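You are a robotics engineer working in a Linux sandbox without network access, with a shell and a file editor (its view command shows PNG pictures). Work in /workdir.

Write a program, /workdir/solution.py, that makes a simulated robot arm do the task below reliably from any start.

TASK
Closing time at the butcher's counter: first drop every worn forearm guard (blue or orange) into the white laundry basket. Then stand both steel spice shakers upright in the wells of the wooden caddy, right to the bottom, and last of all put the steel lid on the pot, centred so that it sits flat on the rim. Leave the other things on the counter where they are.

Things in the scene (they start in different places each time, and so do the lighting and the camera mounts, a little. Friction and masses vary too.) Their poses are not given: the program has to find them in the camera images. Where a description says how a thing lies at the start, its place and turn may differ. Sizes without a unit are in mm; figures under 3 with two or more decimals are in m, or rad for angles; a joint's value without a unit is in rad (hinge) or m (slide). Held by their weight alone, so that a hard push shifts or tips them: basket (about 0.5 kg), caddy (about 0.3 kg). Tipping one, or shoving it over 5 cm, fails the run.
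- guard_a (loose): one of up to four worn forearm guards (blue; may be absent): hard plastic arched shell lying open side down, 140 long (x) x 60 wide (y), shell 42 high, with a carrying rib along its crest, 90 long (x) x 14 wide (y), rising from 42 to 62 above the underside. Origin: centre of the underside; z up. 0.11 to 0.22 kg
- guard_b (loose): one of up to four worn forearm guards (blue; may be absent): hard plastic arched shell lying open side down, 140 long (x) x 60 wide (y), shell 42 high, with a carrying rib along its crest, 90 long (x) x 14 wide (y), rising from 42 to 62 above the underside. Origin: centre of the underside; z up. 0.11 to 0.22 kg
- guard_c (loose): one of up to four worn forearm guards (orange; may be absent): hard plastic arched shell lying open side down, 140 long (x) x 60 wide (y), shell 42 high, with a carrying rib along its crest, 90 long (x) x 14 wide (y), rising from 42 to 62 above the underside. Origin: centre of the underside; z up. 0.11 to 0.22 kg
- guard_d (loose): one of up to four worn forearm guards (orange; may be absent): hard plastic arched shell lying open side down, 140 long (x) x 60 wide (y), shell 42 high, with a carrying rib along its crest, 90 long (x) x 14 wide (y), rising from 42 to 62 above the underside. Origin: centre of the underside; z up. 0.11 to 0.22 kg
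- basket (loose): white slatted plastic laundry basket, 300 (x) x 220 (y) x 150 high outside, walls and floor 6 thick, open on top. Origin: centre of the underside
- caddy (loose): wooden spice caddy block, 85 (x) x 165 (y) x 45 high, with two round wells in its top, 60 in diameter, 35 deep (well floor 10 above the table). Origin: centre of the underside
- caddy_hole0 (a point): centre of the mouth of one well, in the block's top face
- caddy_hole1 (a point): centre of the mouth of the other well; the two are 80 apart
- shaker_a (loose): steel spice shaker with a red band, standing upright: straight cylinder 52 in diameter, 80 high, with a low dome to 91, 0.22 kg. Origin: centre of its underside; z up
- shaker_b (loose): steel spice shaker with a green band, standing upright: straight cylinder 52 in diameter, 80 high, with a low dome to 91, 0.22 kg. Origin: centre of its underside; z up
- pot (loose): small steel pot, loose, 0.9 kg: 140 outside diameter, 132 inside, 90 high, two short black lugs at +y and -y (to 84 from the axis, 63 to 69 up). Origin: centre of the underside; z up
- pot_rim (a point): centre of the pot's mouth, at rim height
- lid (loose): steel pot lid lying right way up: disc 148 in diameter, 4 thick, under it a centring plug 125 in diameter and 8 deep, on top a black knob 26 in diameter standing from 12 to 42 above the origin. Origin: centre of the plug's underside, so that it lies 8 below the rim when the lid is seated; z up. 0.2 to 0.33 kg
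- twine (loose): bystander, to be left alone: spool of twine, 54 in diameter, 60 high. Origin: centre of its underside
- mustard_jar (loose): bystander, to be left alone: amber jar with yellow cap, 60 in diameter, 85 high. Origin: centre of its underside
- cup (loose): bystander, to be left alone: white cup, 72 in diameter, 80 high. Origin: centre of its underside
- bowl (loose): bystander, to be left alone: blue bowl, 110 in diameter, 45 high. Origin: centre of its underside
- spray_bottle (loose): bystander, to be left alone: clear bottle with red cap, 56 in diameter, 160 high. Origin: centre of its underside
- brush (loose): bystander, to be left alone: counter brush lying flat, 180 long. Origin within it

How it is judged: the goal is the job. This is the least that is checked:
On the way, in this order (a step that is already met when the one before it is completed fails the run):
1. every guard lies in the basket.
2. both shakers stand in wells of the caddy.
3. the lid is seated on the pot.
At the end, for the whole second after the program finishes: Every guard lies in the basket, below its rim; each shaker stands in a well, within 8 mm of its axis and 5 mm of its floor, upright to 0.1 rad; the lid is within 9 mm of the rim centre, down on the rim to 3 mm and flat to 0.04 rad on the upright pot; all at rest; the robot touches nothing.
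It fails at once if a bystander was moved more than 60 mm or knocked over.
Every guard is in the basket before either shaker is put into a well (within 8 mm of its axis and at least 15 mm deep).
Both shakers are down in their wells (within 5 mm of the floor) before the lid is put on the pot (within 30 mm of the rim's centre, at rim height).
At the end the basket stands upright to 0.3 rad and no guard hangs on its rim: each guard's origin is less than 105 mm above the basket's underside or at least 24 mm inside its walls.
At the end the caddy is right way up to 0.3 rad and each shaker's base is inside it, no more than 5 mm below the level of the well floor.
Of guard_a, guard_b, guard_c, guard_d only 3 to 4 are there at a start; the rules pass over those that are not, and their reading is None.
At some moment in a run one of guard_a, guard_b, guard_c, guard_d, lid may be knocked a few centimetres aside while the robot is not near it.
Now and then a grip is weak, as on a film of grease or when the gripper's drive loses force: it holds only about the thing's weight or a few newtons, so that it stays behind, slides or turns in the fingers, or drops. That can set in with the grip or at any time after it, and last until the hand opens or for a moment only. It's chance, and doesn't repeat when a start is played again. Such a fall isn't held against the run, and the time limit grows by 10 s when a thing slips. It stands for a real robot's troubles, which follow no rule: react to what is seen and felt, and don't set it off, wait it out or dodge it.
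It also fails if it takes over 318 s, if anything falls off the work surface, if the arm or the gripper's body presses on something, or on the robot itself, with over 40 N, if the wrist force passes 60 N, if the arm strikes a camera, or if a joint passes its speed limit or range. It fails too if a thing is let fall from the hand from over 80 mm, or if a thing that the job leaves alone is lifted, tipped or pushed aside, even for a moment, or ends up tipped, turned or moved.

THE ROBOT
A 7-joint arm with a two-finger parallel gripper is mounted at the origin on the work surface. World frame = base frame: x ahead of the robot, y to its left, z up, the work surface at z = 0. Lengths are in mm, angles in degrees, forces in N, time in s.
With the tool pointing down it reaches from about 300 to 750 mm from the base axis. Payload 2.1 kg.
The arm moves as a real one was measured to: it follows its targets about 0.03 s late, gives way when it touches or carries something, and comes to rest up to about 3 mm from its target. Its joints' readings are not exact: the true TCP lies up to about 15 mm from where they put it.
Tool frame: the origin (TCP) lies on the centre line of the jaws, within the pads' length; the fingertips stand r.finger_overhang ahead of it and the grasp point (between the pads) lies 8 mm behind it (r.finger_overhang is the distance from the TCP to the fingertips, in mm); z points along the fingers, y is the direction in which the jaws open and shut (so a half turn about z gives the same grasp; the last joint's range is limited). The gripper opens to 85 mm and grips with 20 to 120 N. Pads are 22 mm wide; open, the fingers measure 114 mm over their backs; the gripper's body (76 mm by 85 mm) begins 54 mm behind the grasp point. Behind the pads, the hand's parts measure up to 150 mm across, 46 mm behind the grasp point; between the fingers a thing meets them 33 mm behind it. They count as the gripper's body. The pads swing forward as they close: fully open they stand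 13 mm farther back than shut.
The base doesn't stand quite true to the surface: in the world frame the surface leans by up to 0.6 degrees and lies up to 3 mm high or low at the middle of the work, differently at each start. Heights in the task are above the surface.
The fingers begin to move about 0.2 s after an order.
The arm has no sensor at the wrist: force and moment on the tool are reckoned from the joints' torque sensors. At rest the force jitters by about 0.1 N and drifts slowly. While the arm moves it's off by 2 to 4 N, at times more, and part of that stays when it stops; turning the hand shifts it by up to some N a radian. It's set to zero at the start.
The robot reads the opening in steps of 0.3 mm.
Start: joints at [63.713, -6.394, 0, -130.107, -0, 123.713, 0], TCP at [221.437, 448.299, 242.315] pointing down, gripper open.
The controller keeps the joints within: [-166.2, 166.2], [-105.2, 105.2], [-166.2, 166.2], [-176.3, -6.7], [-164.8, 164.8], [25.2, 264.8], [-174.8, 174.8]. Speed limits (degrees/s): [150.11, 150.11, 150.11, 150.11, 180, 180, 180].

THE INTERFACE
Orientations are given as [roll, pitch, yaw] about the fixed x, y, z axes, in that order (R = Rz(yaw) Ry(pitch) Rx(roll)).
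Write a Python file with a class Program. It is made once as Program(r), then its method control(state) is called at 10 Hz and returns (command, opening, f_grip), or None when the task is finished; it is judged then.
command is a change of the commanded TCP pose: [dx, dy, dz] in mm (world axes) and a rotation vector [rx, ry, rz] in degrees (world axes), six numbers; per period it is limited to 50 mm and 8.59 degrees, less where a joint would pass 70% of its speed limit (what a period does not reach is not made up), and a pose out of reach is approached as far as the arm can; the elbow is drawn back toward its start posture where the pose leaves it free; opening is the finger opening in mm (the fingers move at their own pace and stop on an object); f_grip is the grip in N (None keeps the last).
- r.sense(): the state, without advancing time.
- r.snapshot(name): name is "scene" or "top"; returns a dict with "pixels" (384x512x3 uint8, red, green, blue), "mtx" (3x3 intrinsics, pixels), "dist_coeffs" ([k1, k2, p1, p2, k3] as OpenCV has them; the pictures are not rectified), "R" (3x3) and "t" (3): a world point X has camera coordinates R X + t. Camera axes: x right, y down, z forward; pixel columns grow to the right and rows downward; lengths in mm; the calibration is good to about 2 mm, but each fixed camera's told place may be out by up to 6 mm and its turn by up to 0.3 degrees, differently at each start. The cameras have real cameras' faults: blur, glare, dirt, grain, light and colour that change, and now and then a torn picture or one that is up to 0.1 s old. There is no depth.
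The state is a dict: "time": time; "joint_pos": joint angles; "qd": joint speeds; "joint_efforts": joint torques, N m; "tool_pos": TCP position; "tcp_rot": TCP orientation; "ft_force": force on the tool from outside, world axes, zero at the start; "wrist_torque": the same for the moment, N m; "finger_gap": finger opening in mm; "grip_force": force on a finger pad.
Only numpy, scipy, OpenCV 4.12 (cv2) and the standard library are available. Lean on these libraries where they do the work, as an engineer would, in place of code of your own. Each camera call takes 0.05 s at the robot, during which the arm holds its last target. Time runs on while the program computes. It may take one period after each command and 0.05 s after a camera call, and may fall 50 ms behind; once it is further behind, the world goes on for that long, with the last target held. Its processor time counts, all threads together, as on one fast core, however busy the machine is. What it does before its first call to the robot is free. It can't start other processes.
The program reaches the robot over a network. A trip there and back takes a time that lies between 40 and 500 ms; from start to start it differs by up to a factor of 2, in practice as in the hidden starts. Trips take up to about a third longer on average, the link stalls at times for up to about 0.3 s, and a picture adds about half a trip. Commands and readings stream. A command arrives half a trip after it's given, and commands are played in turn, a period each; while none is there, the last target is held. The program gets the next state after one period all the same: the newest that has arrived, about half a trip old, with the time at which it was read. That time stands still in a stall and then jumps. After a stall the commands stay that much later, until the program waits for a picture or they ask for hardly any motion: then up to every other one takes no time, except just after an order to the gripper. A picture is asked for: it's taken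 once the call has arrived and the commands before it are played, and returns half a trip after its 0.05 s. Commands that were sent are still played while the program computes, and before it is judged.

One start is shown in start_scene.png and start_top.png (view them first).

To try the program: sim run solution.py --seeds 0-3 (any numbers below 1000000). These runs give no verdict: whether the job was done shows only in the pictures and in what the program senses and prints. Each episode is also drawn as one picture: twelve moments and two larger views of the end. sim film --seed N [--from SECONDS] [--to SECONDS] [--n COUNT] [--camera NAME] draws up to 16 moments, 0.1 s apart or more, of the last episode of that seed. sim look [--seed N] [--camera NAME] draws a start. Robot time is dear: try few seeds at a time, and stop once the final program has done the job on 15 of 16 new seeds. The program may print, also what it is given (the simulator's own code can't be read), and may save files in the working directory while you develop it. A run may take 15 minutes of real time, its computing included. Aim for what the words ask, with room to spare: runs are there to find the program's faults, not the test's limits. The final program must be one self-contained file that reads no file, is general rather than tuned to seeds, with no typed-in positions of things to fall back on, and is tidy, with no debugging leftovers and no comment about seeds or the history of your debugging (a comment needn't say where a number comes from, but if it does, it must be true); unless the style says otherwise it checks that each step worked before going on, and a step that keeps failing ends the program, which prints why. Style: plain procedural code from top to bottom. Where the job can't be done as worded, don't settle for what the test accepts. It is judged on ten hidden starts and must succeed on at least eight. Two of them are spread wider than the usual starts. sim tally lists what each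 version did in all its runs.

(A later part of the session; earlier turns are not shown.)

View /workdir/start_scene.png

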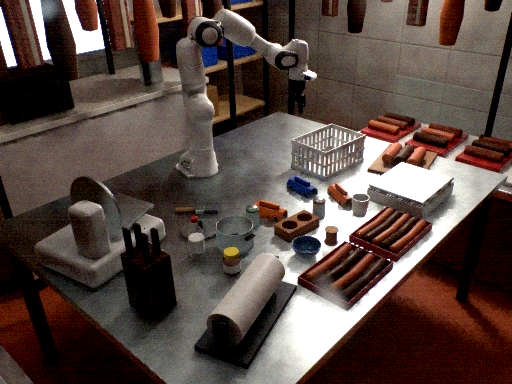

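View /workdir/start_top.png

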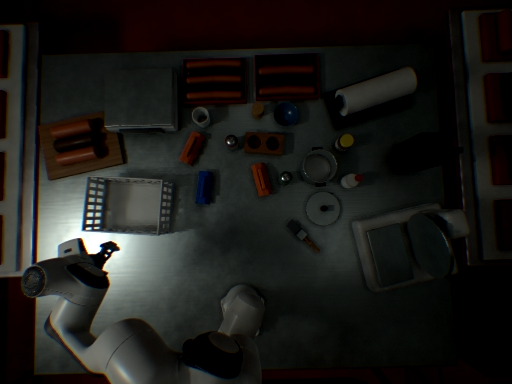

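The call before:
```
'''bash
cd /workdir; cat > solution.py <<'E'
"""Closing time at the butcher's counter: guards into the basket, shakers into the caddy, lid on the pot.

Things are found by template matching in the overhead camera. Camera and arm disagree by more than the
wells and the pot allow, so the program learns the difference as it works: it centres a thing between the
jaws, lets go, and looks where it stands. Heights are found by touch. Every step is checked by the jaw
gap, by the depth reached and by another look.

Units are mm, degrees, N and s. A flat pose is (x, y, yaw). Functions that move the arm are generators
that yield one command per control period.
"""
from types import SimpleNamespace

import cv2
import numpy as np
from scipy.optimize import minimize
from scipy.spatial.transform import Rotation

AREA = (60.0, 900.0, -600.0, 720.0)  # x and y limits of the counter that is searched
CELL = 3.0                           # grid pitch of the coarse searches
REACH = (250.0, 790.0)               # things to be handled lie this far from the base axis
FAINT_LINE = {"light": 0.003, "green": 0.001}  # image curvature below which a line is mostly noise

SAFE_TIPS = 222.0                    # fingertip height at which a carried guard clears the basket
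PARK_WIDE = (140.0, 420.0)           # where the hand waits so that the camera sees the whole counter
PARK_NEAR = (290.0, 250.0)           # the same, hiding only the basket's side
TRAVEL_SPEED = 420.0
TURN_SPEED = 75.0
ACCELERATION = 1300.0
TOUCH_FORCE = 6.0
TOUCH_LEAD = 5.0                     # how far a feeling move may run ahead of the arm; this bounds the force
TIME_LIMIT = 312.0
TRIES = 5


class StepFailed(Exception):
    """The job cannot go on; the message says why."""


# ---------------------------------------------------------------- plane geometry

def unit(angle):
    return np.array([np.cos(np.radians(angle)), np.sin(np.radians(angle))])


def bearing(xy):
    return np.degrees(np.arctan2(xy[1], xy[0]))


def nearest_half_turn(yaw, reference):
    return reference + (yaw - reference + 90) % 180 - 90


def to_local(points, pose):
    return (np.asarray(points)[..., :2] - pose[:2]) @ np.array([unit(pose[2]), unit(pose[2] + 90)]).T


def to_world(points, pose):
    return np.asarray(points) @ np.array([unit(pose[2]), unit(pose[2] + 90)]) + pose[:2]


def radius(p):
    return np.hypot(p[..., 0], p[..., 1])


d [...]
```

View /tmp/m2.png

View /tmp/m3.png

```text
0 3 2.5s room [16. 23. 30.] r 653.0
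1 3 2.4s room [39. 45. 17.] r 722.0
2 3 2.5s room [20. 34. 38.] r 713.0
3 3 2.5s room [60. 60. 19.] r 707.0
4 3 2.5s room [50. 60. 34.] r 711.0
5 4 2.4s room [24. 39. 50. 60.] r 703.0
6 3 2.4s room [44. 60. 16.] r 656.0
7 4 2.5s room [60. 60. 14. 55.] r 691.0
8 3 2.5s room [36. 37. 46.] r 694.0
9 4 2.4s room [23. 19. 60. 51.] r 720.0
10 4 2.5s room [16. 15. 45. 45.] r 687.0
11 3 2.5s room [36. 27. 60.] r 704.0
12 4 2.6s room [50. 16. 57. 37.] r 646.0
13 3 2.4s room [60. 60. 13.] r 683.0
14 4 2.5s room [ 6. 40. 40. 29.] r 715.0
15 4 2.5s room [36. 41. 36. 36.] r 710.0
16 4 2.5s room [26. 40. 45. 60.] r 688.0
17 4 2.4s room [12. 60. 60. 41.] r 676.0
18 3 2.4s room [60. 60. 36.] r 684.0
19 3 2.2s room [60. 35. 20.] r 703.0
20 4 2.5s room [35.  9. 60. 60.] r 723.0
21 3 2.4s room [28. 13. 40.] r 729.0
22 4 2.4s room [36. 15. 21. 60.] r 702.0
23 3 2.2s room [60. 31. 50.] r 711.0
24 4 2.5s room [41. 22. 60. -5.] r 709.0
25 3 2.5s room [17. 26. 60.] r 702.0
26 4 2.4s room [21. 35. 37. 57.] r 695.0
27 4 2.2s room [55. 12. 60. 55.] r 703.0
28 4 2.4s room [ 5. 60. 46. 50.] r 702.0
29 3 2.4s room [ 8. 40. 44.] r 723.0
30 4 2.4s room [24. 26. 17. 45.] r 721.0
31 4 2.2s room [27. 25. 43. 60.] r 704.0
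32 3 2.2s room [47. 26. 15.] r 719.0
33 4 2.2s room [56. 55. 10. 41.] r 721.0
34 4 2.2s room [10. 58. 50. 31.] r 708.0
35 3 2.1s room [18. 13. 37.] r 712.0
36 3 2.1s room [16. 59. 40.] r 718.0
37 3 2.2s room [26. 26. 34.] r 713.0
38 3 2.2s room [10. 40.  7.] r 696.0
39 3 2.2s room [23. 60. 31.] r 705.0
40 3 2.1s room [14. 44. 43.] r 698.0
41 4 2.2s room [15. 35. 37. 14.] r 722.0
42 4 2.2s room [60. 24. 60. 60.] r 707.0
43 4 2.2s room [18. 14. 60. 25.] r 701.0
44 3 2.1s room [43. 38. 22.] r 688.0
45 3 2.1s room [38. 11. 60.] r 715.0
46 3 2.1s room [52. 45. 31.] r 717.0
47 4 2.2s room [18. 59. 12. 51.] r 686.0
48 3 2.2s room [60. 40. 14.] r 688.0
49 4 2.2s room [26. 28. 28. 14.] r 674.0
50 4 2.2s room [16. 32. 45. 16.] r 703.0
51 4 2.2s room [56. 12. 44. 11.] r 692.0
52 3 2.2s room [60. 60. 15.] r 652.0
53 4 2.2s room [10. 16. 31. 59.] r 702.0
54 3 2.2s room [16. 35. 35.] r 713.0
55 3 2.2s room [60. 60. 60.] r 685.0
56 3 2.1s room [60. 22. 37.] r 667.0
57 4 2.2s room [60. 35. 21. 22.] r 726.0
58 3 2.2s room [39. 12. 37.] r 713.0
59 3 2.2s room [60. 48. 25.] r 695.0
60 4 2.2s room [29. 17. 28. 11.] r 723.0
61 4 2.2s room [15. 43. 38. 19.] r 703.0
62 3 2.1s room [38. 21. 60.] r 696.0
63 4 2.2s room [19. 22. 36. 60.] r 713.0
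```

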